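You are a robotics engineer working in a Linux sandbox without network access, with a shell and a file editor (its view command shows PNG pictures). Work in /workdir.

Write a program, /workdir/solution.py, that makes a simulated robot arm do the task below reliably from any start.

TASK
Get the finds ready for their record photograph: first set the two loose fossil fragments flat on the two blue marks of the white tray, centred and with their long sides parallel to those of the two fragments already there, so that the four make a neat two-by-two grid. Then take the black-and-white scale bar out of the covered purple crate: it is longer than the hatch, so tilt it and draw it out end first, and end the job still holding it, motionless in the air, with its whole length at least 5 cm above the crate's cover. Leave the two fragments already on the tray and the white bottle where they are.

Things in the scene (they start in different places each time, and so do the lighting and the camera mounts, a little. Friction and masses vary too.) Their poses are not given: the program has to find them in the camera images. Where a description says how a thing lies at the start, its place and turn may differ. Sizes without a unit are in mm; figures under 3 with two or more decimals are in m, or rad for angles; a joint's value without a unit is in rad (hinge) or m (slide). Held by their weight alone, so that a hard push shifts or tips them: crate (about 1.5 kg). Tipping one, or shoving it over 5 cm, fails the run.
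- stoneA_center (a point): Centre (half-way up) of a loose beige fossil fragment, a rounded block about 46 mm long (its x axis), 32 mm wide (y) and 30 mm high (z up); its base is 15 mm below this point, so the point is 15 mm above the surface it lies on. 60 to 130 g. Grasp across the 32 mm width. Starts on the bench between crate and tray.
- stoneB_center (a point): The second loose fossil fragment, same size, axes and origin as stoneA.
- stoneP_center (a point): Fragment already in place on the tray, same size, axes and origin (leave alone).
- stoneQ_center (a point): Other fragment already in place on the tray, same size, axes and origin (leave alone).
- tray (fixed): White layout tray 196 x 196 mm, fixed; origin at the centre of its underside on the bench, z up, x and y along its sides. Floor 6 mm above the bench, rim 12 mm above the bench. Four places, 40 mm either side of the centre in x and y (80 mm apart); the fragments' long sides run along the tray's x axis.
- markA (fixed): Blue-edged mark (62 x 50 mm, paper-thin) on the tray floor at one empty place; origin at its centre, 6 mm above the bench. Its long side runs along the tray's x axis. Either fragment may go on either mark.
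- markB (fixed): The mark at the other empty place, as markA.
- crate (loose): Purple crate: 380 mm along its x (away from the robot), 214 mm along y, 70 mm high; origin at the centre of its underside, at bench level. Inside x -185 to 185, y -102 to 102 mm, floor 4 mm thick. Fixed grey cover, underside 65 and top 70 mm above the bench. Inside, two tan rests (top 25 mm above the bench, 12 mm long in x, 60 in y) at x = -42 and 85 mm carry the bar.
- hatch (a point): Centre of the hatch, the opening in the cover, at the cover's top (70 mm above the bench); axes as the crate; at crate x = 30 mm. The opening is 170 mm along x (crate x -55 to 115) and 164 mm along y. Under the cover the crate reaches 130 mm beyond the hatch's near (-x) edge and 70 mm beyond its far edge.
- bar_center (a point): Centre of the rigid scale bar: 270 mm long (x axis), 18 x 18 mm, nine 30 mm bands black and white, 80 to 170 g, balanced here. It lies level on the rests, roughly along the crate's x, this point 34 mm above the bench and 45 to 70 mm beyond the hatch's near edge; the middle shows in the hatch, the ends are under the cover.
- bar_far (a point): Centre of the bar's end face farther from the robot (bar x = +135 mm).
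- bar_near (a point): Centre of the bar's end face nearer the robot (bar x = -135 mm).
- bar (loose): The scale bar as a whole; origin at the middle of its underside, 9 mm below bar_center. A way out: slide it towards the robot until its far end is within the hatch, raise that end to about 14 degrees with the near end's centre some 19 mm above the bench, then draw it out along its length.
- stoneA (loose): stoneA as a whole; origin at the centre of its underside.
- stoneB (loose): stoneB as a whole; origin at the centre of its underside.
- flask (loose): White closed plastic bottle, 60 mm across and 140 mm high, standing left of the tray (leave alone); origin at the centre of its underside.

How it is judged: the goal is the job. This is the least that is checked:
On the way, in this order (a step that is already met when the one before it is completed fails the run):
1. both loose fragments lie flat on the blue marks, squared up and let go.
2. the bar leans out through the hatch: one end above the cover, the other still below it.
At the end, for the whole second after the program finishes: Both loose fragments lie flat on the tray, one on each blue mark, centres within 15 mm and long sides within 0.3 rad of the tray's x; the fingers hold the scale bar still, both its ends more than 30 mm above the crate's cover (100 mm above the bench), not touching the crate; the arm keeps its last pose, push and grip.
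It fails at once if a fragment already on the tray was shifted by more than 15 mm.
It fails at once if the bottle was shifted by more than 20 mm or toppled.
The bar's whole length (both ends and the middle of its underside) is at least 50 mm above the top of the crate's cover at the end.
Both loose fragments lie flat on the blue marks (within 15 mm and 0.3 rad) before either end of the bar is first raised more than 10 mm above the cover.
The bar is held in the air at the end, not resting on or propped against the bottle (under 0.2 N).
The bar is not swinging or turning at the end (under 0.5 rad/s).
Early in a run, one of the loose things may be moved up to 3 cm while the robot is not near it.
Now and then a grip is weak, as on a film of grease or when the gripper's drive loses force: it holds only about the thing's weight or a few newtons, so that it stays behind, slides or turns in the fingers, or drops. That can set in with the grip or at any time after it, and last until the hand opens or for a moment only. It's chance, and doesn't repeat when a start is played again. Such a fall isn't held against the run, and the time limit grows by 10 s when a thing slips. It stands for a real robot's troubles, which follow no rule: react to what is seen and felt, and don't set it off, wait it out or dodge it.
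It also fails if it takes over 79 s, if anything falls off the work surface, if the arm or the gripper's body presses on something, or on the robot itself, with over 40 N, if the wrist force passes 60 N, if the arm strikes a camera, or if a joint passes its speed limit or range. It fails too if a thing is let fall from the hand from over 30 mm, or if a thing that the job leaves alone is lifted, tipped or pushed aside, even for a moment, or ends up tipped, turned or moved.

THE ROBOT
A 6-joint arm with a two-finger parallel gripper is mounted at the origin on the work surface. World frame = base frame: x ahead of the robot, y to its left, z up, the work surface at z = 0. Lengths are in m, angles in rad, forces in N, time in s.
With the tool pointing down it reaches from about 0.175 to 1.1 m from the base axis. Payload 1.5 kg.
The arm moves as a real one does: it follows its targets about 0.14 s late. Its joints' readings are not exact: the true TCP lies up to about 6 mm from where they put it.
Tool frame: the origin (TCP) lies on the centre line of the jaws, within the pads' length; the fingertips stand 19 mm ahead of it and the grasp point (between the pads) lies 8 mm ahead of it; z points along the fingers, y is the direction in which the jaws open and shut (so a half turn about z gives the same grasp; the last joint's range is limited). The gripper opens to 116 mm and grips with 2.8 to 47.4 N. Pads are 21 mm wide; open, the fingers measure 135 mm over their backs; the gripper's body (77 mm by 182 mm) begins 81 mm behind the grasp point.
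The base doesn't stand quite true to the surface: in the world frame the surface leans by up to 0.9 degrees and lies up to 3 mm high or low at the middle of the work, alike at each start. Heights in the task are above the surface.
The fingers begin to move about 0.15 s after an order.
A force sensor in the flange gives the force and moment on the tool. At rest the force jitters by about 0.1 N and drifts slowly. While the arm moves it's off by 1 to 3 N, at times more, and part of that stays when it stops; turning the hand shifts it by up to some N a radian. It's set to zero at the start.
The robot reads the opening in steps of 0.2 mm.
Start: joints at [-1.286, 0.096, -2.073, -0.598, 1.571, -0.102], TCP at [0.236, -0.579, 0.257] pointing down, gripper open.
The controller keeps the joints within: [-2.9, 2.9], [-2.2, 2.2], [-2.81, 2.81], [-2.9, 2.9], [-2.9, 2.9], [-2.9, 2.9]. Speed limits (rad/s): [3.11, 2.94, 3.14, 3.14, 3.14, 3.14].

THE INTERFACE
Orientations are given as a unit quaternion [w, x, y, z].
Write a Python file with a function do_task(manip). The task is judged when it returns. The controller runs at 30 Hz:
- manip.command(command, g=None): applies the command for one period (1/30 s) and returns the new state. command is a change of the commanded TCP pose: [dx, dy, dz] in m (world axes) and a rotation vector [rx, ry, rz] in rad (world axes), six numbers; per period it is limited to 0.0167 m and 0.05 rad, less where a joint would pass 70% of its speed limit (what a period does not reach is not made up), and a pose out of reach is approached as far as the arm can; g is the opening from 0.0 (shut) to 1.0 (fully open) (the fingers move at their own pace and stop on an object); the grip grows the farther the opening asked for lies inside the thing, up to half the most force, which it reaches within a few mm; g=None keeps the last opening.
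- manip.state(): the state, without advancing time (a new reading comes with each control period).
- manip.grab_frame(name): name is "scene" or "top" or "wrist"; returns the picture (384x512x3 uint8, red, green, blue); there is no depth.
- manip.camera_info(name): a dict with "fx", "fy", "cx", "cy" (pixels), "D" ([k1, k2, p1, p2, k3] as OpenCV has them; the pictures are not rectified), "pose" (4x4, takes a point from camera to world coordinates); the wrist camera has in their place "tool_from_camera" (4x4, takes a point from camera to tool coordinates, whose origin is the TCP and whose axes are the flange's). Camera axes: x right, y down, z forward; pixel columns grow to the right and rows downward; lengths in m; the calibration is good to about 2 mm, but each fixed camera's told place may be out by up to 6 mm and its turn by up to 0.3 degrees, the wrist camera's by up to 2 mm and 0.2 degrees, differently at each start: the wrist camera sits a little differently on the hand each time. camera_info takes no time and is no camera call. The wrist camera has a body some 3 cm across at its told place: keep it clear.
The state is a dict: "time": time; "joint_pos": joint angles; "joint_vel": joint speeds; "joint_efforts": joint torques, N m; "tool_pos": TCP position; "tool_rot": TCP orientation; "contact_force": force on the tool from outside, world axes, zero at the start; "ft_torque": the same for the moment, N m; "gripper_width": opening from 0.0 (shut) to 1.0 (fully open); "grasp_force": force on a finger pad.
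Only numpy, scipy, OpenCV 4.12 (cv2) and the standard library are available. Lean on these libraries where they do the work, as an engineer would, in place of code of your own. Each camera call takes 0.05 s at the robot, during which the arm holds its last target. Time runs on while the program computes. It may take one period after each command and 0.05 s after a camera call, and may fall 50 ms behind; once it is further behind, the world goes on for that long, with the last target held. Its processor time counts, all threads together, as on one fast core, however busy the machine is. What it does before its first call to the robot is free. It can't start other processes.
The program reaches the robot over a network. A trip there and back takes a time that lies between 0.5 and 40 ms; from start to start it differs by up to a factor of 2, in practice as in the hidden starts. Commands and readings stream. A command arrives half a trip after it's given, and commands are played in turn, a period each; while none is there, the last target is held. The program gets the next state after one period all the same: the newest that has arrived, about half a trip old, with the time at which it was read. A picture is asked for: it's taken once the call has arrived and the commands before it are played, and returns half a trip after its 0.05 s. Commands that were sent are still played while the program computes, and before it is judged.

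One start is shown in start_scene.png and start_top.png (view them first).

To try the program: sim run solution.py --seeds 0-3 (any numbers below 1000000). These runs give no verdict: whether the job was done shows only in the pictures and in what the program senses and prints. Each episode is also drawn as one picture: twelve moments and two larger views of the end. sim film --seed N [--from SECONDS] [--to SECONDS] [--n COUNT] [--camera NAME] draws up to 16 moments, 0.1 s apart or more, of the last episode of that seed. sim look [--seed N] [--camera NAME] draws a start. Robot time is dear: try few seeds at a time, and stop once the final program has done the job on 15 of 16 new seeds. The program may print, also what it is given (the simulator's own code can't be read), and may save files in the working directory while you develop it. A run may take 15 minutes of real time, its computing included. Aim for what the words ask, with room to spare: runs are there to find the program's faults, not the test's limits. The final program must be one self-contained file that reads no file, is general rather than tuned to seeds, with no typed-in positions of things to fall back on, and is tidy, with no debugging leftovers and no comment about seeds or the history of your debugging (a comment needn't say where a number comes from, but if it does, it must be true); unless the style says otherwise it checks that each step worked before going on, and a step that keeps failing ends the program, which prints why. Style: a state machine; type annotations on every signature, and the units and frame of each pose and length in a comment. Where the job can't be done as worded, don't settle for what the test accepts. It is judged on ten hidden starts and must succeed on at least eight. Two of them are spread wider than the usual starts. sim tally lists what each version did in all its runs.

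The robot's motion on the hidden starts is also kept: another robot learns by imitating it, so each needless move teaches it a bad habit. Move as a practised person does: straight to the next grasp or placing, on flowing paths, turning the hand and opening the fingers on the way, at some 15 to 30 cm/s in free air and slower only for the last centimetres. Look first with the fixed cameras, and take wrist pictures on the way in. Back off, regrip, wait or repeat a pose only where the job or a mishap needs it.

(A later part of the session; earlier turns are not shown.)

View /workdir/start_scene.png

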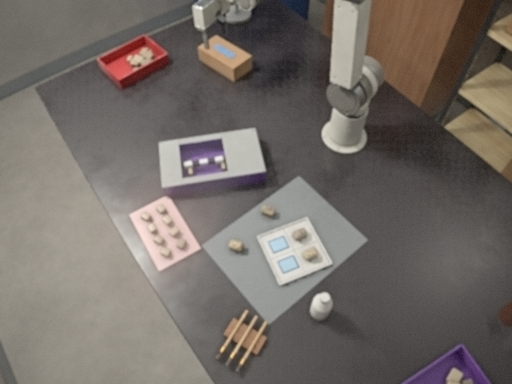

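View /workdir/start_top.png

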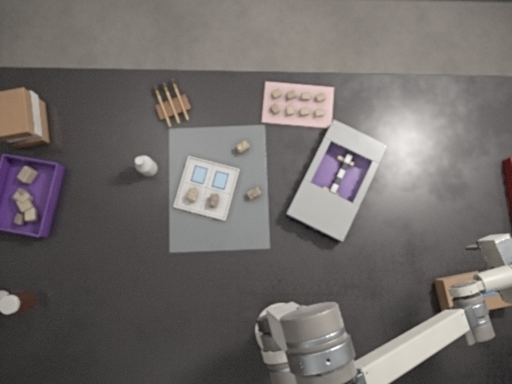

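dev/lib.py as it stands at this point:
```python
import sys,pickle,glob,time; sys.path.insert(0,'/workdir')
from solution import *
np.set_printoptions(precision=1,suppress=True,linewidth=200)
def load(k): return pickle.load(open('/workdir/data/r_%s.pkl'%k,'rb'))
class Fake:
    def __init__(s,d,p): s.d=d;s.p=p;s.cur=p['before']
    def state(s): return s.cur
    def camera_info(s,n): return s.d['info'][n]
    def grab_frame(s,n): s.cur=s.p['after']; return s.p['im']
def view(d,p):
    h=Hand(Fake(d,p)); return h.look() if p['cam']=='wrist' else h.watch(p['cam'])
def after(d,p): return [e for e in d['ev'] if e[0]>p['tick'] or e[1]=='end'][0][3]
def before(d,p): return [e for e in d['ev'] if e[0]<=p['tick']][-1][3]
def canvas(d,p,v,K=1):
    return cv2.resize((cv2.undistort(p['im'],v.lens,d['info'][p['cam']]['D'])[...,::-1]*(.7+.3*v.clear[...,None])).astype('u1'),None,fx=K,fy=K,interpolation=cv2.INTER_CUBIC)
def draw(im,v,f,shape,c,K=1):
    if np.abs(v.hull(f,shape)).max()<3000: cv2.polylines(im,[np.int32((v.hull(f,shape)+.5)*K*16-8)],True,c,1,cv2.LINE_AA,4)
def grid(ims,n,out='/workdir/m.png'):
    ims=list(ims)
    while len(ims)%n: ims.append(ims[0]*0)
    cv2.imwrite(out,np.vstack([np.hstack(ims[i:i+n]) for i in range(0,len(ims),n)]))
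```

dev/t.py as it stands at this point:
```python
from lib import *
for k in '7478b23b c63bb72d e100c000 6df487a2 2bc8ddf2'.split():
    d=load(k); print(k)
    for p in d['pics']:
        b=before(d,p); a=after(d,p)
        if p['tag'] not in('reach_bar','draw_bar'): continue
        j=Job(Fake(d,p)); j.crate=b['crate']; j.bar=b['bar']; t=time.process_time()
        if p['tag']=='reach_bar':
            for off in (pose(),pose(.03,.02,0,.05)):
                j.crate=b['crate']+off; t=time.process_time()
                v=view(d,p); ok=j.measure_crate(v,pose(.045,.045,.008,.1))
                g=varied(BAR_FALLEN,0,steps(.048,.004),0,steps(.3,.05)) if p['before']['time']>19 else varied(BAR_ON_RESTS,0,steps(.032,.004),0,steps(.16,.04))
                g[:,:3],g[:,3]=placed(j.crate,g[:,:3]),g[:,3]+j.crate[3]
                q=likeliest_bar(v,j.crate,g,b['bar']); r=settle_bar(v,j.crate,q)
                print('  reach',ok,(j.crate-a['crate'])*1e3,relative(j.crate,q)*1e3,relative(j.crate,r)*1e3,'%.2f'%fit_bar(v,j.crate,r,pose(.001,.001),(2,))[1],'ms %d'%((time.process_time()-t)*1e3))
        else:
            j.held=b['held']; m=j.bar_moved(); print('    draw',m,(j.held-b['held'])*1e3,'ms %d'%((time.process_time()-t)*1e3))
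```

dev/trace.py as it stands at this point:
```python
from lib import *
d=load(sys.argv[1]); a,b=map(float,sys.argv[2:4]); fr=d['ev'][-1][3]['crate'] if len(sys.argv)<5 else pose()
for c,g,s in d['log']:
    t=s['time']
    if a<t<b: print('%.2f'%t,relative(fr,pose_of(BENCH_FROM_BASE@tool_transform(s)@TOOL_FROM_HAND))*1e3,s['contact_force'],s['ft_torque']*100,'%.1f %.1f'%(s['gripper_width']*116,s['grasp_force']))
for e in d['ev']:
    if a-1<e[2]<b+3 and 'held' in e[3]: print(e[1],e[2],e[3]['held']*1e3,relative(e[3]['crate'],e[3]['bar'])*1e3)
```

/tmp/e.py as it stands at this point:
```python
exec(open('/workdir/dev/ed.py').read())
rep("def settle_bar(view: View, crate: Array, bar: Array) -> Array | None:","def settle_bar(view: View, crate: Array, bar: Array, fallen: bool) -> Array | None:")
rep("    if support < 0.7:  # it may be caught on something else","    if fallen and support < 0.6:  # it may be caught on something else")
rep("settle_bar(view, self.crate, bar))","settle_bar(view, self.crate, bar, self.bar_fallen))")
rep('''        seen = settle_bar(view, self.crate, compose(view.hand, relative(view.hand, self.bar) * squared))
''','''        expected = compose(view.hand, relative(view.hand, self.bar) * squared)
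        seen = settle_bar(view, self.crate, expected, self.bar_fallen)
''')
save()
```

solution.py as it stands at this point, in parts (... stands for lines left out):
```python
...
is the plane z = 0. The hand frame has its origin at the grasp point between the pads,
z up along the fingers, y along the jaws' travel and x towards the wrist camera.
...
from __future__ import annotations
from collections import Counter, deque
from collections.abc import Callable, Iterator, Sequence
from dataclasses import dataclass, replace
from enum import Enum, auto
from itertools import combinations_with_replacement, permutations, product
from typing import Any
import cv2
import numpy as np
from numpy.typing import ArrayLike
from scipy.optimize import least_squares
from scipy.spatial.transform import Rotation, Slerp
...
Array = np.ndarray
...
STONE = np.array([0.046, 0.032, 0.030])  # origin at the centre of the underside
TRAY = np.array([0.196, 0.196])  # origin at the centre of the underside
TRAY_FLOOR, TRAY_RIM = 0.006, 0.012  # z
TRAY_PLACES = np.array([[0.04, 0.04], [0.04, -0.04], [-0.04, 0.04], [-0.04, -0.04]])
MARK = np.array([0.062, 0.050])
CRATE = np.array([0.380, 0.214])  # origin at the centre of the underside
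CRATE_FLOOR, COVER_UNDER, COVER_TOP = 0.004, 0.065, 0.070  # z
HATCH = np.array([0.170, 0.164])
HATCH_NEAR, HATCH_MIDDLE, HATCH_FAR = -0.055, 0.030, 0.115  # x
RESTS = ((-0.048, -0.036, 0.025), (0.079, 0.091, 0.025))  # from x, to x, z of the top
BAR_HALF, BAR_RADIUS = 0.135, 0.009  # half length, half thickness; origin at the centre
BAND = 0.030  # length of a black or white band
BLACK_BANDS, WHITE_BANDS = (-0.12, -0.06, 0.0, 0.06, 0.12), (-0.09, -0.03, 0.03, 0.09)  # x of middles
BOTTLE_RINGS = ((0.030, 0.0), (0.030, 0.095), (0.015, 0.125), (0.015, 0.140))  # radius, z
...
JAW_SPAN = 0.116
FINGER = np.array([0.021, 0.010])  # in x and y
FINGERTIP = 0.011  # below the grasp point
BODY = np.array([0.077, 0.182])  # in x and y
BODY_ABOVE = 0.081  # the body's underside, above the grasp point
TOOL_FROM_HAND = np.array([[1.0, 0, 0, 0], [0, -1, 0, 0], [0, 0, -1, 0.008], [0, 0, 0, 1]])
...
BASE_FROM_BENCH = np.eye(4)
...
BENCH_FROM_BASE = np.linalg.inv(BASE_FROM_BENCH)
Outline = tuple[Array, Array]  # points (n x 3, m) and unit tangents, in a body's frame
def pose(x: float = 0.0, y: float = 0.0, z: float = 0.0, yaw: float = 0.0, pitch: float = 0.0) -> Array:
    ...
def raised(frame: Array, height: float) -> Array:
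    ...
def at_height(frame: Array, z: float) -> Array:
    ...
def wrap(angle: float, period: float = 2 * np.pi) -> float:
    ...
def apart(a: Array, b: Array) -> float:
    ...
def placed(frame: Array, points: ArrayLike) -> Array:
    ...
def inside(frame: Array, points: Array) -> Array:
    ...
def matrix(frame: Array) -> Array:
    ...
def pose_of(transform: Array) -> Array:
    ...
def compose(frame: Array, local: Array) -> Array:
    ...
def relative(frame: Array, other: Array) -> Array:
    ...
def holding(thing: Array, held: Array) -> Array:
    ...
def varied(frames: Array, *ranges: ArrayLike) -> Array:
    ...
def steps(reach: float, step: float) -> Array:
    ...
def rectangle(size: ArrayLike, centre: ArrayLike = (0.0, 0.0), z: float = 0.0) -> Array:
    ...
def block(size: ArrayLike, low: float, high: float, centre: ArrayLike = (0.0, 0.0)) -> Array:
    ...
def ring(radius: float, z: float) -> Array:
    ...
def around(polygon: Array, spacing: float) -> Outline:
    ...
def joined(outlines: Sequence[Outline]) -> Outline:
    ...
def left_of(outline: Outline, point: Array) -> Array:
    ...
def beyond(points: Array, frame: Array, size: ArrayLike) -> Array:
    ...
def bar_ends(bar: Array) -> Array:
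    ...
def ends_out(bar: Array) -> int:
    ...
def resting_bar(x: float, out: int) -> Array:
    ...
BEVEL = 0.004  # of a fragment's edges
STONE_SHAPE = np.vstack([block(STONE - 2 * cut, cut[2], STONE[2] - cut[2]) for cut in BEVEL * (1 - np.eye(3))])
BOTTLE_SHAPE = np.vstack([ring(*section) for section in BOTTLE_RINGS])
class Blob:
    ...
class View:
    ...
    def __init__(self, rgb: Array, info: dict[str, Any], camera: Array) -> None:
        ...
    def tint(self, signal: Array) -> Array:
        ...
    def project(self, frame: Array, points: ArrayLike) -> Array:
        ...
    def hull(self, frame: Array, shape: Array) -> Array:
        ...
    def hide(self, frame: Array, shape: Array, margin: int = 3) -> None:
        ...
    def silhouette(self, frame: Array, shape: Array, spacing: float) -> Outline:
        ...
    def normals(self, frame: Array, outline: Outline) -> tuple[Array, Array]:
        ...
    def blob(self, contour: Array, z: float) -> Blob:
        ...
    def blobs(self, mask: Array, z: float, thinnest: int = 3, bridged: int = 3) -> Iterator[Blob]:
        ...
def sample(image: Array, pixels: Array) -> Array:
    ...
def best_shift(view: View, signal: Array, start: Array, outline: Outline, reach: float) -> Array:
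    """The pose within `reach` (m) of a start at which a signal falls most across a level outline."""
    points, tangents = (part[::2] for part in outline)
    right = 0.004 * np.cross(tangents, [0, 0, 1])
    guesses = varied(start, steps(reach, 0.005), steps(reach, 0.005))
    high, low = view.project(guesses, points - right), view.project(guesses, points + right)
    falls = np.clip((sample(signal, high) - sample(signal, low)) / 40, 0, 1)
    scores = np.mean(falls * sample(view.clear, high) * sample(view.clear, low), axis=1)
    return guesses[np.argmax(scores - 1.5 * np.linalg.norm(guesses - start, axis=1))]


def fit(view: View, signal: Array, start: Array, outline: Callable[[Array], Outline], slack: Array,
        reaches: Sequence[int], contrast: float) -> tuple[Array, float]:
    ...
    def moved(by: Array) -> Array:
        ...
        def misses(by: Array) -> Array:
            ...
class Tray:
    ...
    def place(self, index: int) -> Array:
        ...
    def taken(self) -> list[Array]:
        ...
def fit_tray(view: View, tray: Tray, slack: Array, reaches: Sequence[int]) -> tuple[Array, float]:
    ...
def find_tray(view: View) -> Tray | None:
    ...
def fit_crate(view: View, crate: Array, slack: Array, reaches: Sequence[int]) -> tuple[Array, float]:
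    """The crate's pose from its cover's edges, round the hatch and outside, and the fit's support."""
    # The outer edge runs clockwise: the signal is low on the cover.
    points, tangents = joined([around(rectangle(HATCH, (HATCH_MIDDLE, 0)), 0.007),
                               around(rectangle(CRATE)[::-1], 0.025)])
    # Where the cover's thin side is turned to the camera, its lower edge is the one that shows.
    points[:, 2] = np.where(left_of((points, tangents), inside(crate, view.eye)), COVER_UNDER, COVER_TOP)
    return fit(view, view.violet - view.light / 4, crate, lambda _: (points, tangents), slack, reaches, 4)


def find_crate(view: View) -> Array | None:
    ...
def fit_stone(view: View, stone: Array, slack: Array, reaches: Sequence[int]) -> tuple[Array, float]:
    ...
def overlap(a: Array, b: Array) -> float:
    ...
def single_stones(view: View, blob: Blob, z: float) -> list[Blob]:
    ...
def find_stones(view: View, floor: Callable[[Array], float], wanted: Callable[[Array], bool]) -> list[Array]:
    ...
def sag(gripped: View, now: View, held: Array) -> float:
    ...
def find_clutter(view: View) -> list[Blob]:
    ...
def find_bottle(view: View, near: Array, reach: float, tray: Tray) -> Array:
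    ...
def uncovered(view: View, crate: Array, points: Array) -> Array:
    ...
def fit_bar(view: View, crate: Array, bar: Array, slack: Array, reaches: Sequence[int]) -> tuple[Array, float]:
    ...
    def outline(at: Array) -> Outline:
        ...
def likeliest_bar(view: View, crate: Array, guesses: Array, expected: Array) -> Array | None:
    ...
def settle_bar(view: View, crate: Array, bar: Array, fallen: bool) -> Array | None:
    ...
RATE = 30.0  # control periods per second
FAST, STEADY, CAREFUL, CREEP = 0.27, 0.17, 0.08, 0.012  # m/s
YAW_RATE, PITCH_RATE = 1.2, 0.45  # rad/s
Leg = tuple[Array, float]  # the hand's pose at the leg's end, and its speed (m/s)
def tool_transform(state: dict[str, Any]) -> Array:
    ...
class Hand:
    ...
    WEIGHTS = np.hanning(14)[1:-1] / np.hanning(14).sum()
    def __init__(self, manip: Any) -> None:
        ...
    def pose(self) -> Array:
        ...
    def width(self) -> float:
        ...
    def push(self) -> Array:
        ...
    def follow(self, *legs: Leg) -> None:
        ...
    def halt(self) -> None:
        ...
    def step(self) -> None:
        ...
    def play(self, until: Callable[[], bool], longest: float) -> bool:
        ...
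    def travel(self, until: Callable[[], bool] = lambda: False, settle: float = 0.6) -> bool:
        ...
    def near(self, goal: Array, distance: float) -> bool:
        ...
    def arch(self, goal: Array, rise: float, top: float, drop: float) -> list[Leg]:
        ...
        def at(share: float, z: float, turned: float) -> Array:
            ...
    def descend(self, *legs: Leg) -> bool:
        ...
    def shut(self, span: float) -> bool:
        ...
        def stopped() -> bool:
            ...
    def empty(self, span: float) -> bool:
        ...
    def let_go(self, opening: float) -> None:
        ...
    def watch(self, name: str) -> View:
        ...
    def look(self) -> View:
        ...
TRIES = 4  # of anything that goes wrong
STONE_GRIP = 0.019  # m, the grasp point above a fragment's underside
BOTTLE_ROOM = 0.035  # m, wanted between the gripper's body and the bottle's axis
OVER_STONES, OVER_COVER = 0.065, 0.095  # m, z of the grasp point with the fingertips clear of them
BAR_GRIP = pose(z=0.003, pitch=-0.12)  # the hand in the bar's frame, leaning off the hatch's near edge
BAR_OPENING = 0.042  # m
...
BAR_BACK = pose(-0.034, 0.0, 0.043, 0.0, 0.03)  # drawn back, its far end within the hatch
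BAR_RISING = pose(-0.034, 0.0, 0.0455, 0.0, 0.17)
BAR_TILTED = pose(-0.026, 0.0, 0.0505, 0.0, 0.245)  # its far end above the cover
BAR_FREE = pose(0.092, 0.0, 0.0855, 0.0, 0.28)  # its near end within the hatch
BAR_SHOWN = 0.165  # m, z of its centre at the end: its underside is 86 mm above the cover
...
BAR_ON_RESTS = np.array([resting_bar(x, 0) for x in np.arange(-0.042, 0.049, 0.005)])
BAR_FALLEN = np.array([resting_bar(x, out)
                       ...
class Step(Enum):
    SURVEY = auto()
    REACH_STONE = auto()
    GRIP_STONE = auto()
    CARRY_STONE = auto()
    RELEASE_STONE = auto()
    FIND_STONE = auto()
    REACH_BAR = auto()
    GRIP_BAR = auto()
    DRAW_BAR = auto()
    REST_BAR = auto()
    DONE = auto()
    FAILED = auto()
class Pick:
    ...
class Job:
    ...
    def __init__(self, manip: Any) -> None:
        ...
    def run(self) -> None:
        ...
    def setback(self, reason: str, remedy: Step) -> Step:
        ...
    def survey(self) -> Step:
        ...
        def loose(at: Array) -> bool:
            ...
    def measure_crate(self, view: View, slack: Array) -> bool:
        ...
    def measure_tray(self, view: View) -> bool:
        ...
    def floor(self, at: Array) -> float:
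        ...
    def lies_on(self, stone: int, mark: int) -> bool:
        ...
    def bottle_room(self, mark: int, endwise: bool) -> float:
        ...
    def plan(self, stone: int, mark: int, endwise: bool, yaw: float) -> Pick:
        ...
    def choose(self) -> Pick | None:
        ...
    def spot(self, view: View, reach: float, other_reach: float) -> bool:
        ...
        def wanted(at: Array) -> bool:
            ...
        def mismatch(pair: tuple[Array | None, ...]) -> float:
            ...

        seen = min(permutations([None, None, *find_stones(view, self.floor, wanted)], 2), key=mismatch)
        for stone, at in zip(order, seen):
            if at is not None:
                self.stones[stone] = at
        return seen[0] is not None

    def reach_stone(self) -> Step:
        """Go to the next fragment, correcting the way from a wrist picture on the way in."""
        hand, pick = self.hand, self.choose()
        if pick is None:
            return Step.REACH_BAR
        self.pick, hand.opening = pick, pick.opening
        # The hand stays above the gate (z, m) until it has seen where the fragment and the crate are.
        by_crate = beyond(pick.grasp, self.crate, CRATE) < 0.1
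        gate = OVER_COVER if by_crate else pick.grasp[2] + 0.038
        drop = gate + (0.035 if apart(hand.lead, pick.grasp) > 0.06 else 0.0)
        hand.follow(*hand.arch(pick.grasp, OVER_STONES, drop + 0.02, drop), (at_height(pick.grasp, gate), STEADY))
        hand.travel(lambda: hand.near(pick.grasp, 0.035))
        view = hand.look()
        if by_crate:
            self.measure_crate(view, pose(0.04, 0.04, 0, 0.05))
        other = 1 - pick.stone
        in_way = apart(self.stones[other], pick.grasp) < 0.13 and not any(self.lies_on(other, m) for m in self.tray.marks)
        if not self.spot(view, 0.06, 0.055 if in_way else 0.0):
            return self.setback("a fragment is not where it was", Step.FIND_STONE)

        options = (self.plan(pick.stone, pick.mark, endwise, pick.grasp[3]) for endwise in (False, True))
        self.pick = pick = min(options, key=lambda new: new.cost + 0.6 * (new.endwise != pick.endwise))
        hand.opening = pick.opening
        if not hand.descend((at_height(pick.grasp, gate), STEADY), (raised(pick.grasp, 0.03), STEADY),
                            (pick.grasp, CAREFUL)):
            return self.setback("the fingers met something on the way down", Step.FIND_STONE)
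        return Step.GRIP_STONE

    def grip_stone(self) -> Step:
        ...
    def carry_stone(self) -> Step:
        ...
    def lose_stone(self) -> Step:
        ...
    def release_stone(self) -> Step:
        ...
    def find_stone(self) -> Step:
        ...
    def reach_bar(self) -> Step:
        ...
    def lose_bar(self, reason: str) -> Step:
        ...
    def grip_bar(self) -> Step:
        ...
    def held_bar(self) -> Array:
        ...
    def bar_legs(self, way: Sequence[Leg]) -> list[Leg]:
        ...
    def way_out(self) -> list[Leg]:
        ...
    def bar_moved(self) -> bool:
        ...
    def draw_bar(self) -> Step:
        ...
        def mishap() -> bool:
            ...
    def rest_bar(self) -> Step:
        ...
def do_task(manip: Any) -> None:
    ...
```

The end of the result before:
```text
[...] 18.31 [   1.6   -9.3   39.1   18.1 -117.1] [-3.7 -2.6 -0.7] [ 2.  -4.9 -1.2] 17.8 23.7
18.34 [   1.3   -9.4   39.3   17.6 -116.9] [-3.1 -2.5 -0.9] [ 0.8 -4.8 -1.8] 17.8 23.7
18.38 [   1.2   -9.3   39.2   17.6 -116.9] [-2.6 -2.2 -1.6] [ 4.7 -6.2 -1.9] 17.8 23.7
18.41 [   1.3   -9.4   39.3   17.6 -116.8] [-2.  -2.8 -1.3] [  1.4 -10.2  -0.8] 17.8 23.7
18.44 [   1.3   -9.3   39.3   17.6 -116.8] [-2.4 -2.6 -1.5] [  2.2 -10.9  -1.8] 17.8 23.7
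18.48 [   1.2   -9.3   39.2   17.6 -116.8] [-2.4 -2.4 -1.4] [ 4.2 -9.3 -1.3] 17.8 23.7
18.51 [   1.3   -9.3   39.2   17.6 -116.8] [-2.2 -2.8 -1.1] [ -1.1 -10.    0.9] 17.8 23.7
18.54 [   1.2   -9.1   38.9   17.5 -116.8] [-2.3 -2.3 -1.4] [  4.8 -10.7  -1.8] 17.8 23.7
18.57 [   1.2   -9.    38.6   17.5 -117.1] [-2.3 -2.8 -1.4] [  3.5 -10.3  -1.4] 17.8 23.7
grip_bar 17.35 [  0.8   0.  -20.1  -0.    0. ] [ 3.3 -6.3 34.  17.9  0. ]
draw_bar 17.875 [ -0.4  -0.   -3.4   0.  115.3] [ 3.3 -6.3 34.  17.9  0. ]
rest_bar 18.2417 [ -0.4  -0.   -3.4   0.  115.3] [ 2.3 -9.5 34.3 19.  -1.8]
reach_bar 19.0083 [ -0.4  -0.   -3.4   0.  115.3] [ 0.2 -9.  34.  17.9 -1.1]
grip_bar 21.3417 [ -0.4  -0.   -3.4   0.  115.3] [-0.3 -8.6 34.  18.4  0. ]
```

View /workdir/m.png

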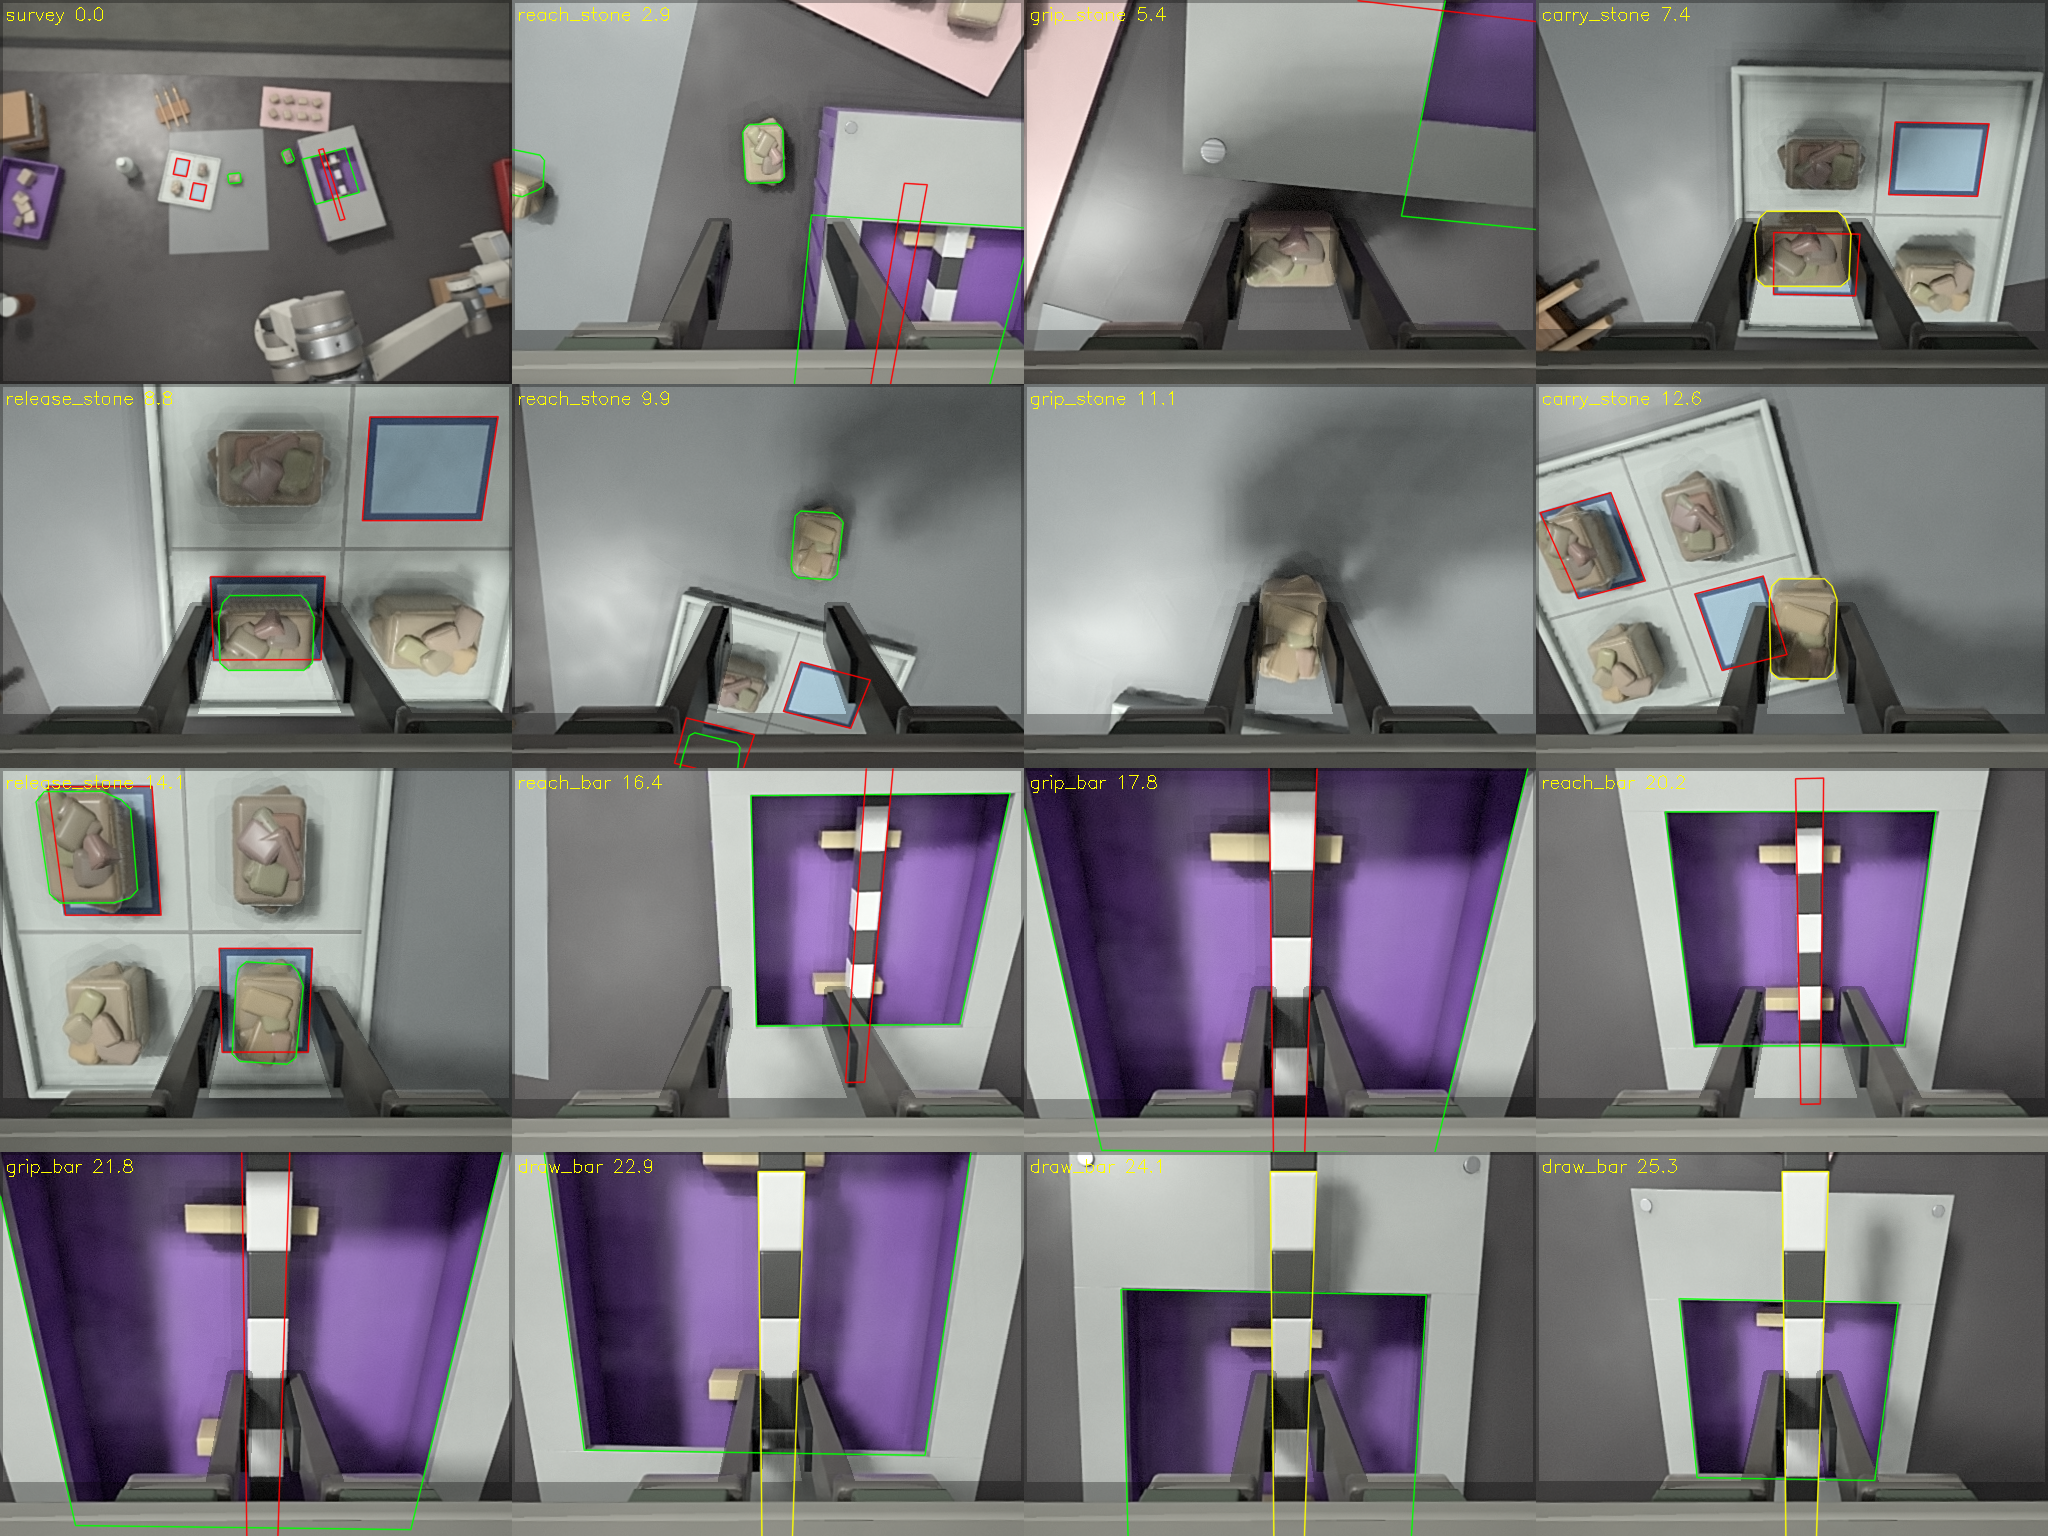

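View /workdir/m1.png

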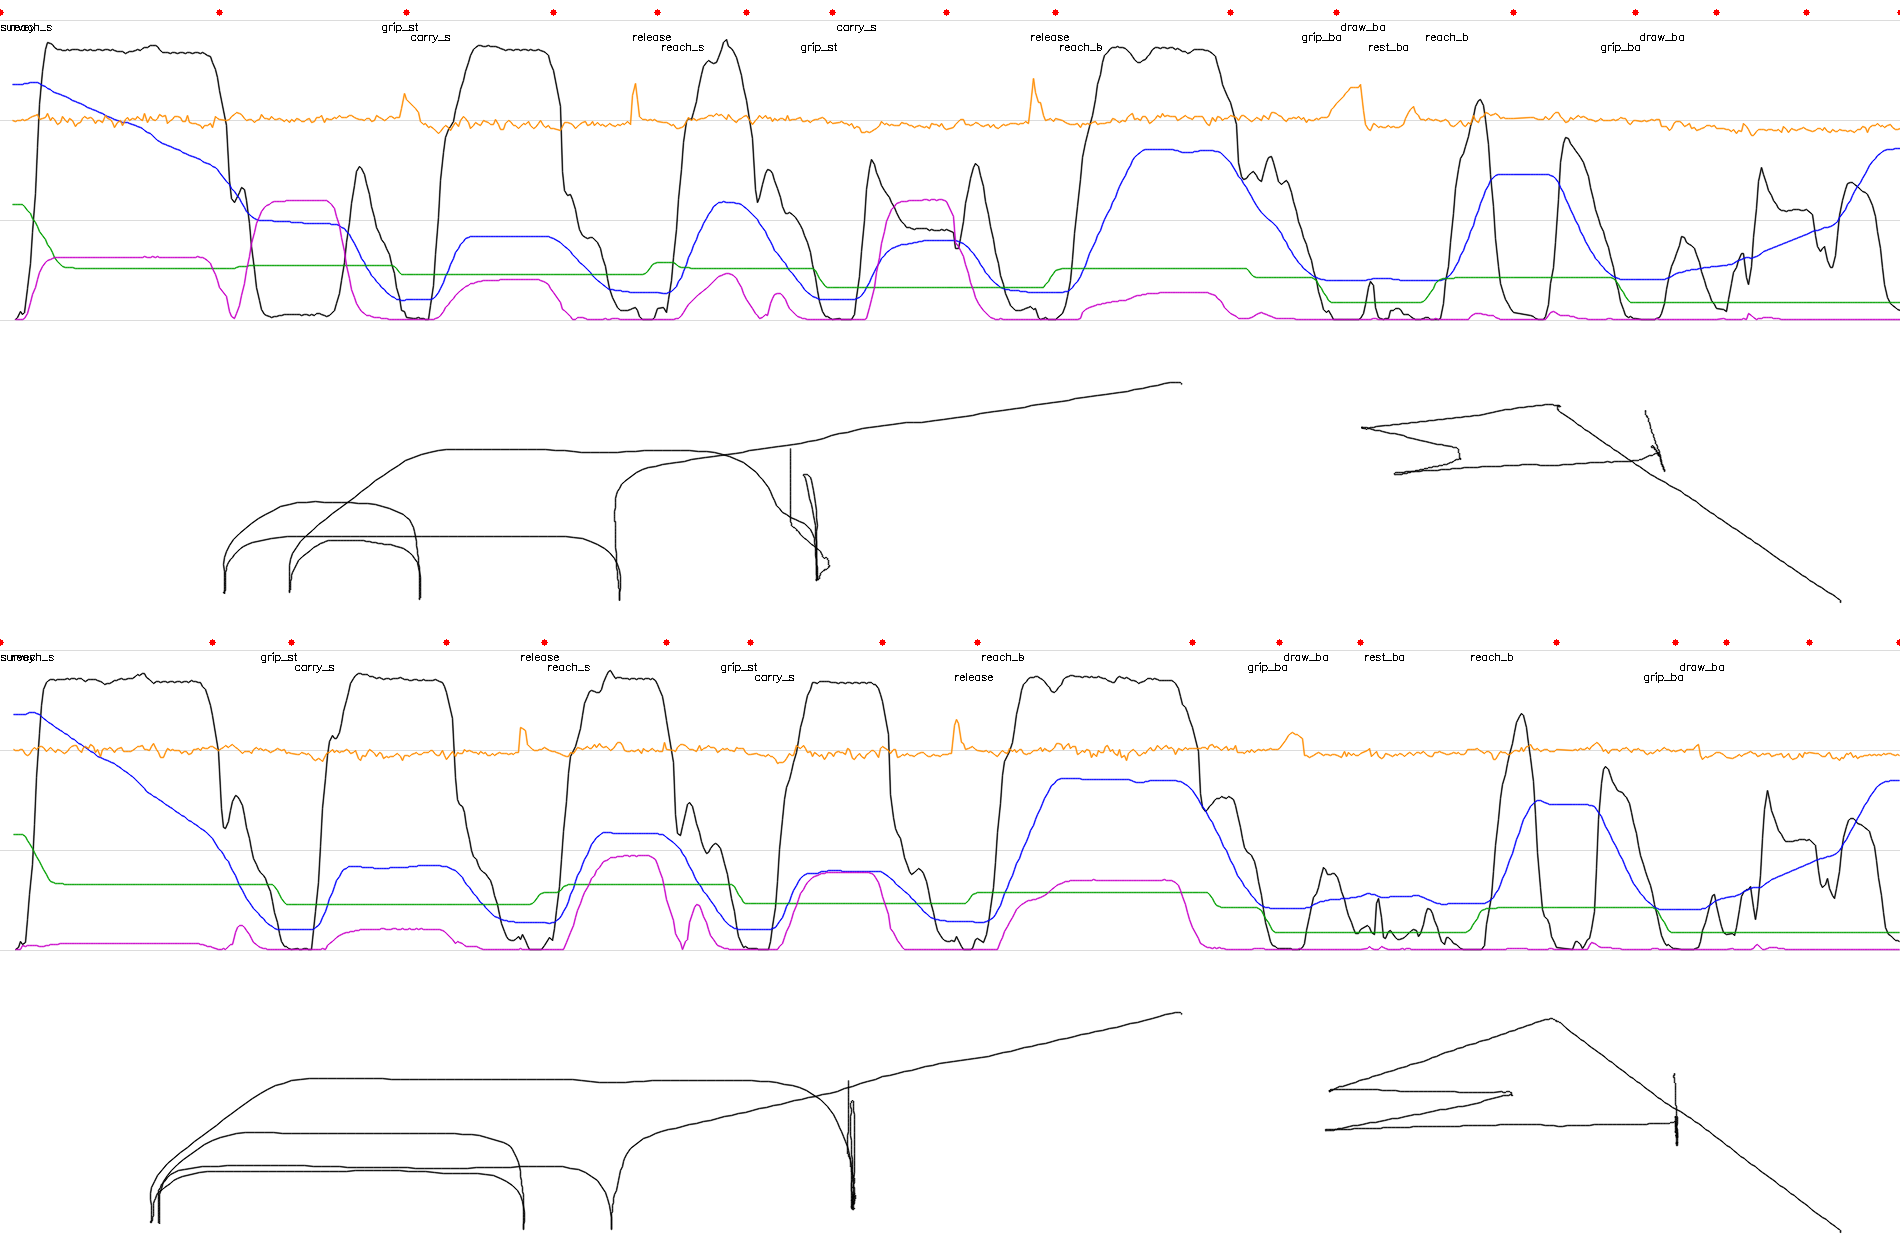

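```bash
cd /workdir; cat > /tmp/e.py <<'E'
exec(open('/workdir/dev/ed.py').read())
rep('''    falls = np.clip((sample(signal, high) - sample(signal, low)) / 40, 0, 1)
    scores = np.mean(falls * sample(view.clear, high) * sample(view.clear, low), axis=1)
    return guesses[np.argmax(scores - 1.5 * np.linalg.norm(guesses - start, axis=1))]''','''    falls = np.clip((sample(signal, high) - sample(signal, low)) / 40, 0, 1)
    scores = np.mean((falls - 0.4) * sample(view.clear, high) * sample(view.clear, low), axis=1)
    return guesses[np.argmax(scores - np.linalg.norm(guesses - start, axis=1))]''')
rep("around(rectangle(CRATE)[::-1], 0.025)","around(rectangle(CRATE)[::-1], 0.012)")
rep("view.violet - view.light / 4","view.violet - view.light / 2")
save()
E
python3 /tmp/e.py; cat > dev/t.py <<'E'
from lib import *
rng=np.random.default_rng(0)
for f in sorted(glob.glob('data/r_*')):
    k=f[7:15]; d=load(k); fin=d['ev'][-1][3]['crate']; print(k)
    for p in d['pics']:
        if p['cam']!='wrist': continue
        v=view(d,p)
        if p['tag']=='reach_bar' or p['tag']=='reach_stone' and 0<beyond(v.hand,fin,CRATE)<.1:
            R=[]
            for i in range(12):
                a=rng.uniform(0,6.3); st=fin+pose(.035*np.cos(a),.035*np.sin(a),0,rng.normal()*.03)
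                c,s=fit_crate(v,st,pose(.045,.045,.008,.1) if p['tag']=='reach_bar' else pose(.04,.04,0,.05),(14,6,2)); R.append([*relative(fin,c)[:3]*1e3,s*100])
            R=np.array(R); print('  ',p['tag'],'med',np.median(R,0),'maxabs',np.abs(R).max(0),'minsup',R[:,3].min())
        if p['tag']=='grip_bar':
            b=before(d,p) if 0 else [e for e in d['ev'] if e[1]=='grip_bar' and e[0]<=p['tick']][-1][3]
            c,s=fit_crate(v,b['crate'],pose(.004,.004,.002,.01),(14,6,2)); q,s2=fit_bar(v,c,b['bar'],pose(.005,.003,.005,.03,.1),(8,4,2)); q2,s3=fit_bar(v,c,b['bar'],pose(.005,.003,.005,.03,0),(8,4,2))
            print('   grip: crate z approach %.1f still %.1f (%.2f) dx %.1f bar free z-34 %.1f pitch %.0f (%.2f) level z-34 %.1f  tray %.1f'%(b['crate'][2]*1e3,c[2]*1e3,s,relative(b['crate'],c)[0]*1e3,q[2]*1e3-34,q[4]*1e3,s2,q2[2]*1e3-34,b['tray'][2]*1e3))
E
python3 dev/t.py; python3 dev/trace.py ce82254c 20.3 20.9
```

```text
2bc8ddf2
   reach_stone med [ 0.9  4.1  0.  51. ] maxabs [ 0.9  4.4  0.  51. ] minsup 44.845360824742265
   reach_bar med [ 0.8  2.8 -0.7 70.8] maxabs [ 0.8  2.8  0.7 72.5] minsup 70.0
   grip: crate z approach 3.7 still 2.4 (0.96) dx -0.8 bar free z-34 -0.4 pitch 5 (0.93) level z-34 -0.4  tray 0.5
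414a48d0
   reach_stone med [-0.4 -1.6  0.  60.3] maxabs [ 0.4  1.6  0.  60.3] minsup 58.762886597938135
   reach_bar med [  0.2  -1.6  -2.  100. ] maxabs [  0.4   1.7   2.2 100. ] minsup 100.0
   grip: crate z approach 0.2 still 2.4 (0.62) dx 0.0 bar free z-34 -0.2 pitch -1 (0.81) level z-34 -0.2  tray 0.4
   reach_bar med [ 0.  -1.4 -1.5 91.2] maxabs [ 0.   1.4  1.6 92. ] minsup 88.8
   grip: crate z approach 1.7 still 2.3 (0.65) dx 0.0 bar free z-34 -0.1 pitch -1 (0.82) level z-34 -0.1  tray 0.4
4b8617a2
   reach_bar med [-1.  -2.3  0.3 69.9] maxabs [ 1.1  2.4  0.6 75. ] minsup 66.66666666666666
   grip: crate z approach -0.2 still 0.2 (0.76) dx 0.7 bar free z-34 0.4 pitch 5 (1.00) level z-34 0.3  tray 1.9
6df487a2
   reach_bar med [-0.3  0.7 -0.5 98. ] maxabs [ 0.6  0.7  0.8 98.4] minsup 93.75
7478b23b
   reach_bar med [ -2.    0.5  -1.9 100. ] maxabs [  2.3   0.5   2.4 100. ] minsup 100.0
c63bb72d
   reach_bar med [ -2.    1.8  -0.3 100. ] maxabs [  2.3   1.8   0.9 100. ] minsup 100.0
ce82254c
   reach_stone med [ 2.6  3.8  0.  29.4] maxabs [21.4  4.1  0.  30.9] minsup 24.74226804123711
   reach_bar med [ 0.2  1.3  1.7 81.4] maxabs [ 0.2  1.3  1.7 81.5] minsup 80.83333333333333
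   grip: crate z approach 3.0 still 3.8 (0.59) dx -0.0 bar free z-34 -0.9 pitch 6 (0.98) level z-34 -0.9  tray 0.2
   reach_bar med [-0.   1.   0.3 76. ] maxabs [ 0.   1.   0.4 76.6] minsup 76.0
   grip: crate z approach 2.1 still 3.7 (0.57) dx 0.0 bar free z-34 -1.5 pitch 13 (0.91) level z-34 -1.5  tray 0.2
e100c000
   reach_stone med [ 1.8  8.   0.  54.1] maxabs [ 1.8  8.1  0.  54.1] minsup 54.123711340206185
   reach_bar med [ 0.4  1.8  0.3 75.4] maxabs [ 0.5  1.8  0.6 81.7] minsup 75.39682539682539
20.31 [ -31.7   -2.7   50.5    4.  -119.8] [ 1.5 -0.8 -0.6] [  1.8 -16.4  -4.9] 17.8 23.7
20.34 [ -32.1   -2.3   49.2    4.1 -122.2] [ 1.8 -1.  -1. ] [  1.4 -15.9  -6.5] 17.8 23.7
20.38 [ -32.5   -1.9   48.     4.2 -124.3] [ 1.9 -1.1 -1.2] [  1.6 -16.4  -5.4] 17.8 23.7
20.41 [ -32.9   -1.5   46.9    4.3 -126.3] [ 2.  -0.8 -1.2] [  4.1 -16.3  -5.7] 17.8 23.7
20.44 [ -33.2   -1.2   46.     4.4 -127.8] [ 1.5 -0.9 -0.6] [  2.7 -16.1  -6. ] 17.8 23.7
20.48 [ -33.4   -1.    45.3    4.5 -129. ] [ 1.1 -0.8 -0.6] [  2.8 -16.9  -6. ] 17.8 23.7
20.51 [ -33.5   -0.8   44.9    4.6 -129.8] [ 1.5 -0.2 -0.3] [  2.5 -16.2  -4.8] 17.8 23.7
20.54 [ -33.5   -0.8   44.6    4.7 -130.2] [ 1.3 -0.2 -0.6] [  1.5 -16.6  -6. ] 17.8 23.7
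20.57 [ -33.3   -0.8   44.5    4.8 -130. ] [ 1.5 -0.1 -0.8] [  3.6 -15.2  -4.1] 17.8 23.7
20.61 [ -33.    -1.    44.7    4.9 -129.1] [ 1.6 -0.1 -0.8] [  2.9 -16.6  -5.1] 17.8 23.7
20.64 [ -32.7   -1.2   44.9    5.  -128.2] [ 1.6 -0.2 -0.8] [  2.7 -15.3  -3.7] 17.8 23.7
20.68 [ -32.4   -1.4   45.     5.  -127.5] [ 1.4 -0.4 -0.8] [  1.1 -14.5  -4.9] 17.8 23.7
20.71 [ -32.3   -1.5   45.1    5.1 -127.1] [ 1.5 -0.4 -0.5] [  1.7 -15.9  -4.5] 17.8 23.7
20.74 [ -32.1   -1.5   45.2    5.1 -126.8] [ 1.5 -0.2 -0.7] [  2.4 -16.2  -4.2] 17.8 23.7
20.77 [ -32.    -1.6   45.3    5.2 -126.5] [ 1.6 -0.2 -0.6] [  1.9 -15.5  -5.4] 17.8 23.7
20.81 [ -32.    -1.6   45.3    5.2 -126.4] [ 1.5 -0.1 -0.9] [  2.2 -16.3  -5.1] 17.8 23.7
20.84 [ -32.    -1.6   45.3    5.1 -126.4] [ 1.3 -0.1 -0.8] [  2.6 -13.9  -5.3] 17.8 23.7
20.88 [ -32.    -1.6   45.3    5.2 -126.4] [ 1.6 -0.1 -0.8] [  2.1 -14.6  -4.5] 17.8 23.7
rest_bar 19.4417 [ -0.6   0.   -9.1  -0.  126.8] [-33.7  -2.8  43.2   7.3 154.5]
reach_bar 20.9417 [ -0.6   0.   -9.1  -0.  126.8] [-34.   -2.9  34.6   7.3   0.1]
grip_bar 23.4083 [ -0.6   0.   -9.1  -0.  126.8] [-32.6  -2.5  34.   13.4   0. ]
```

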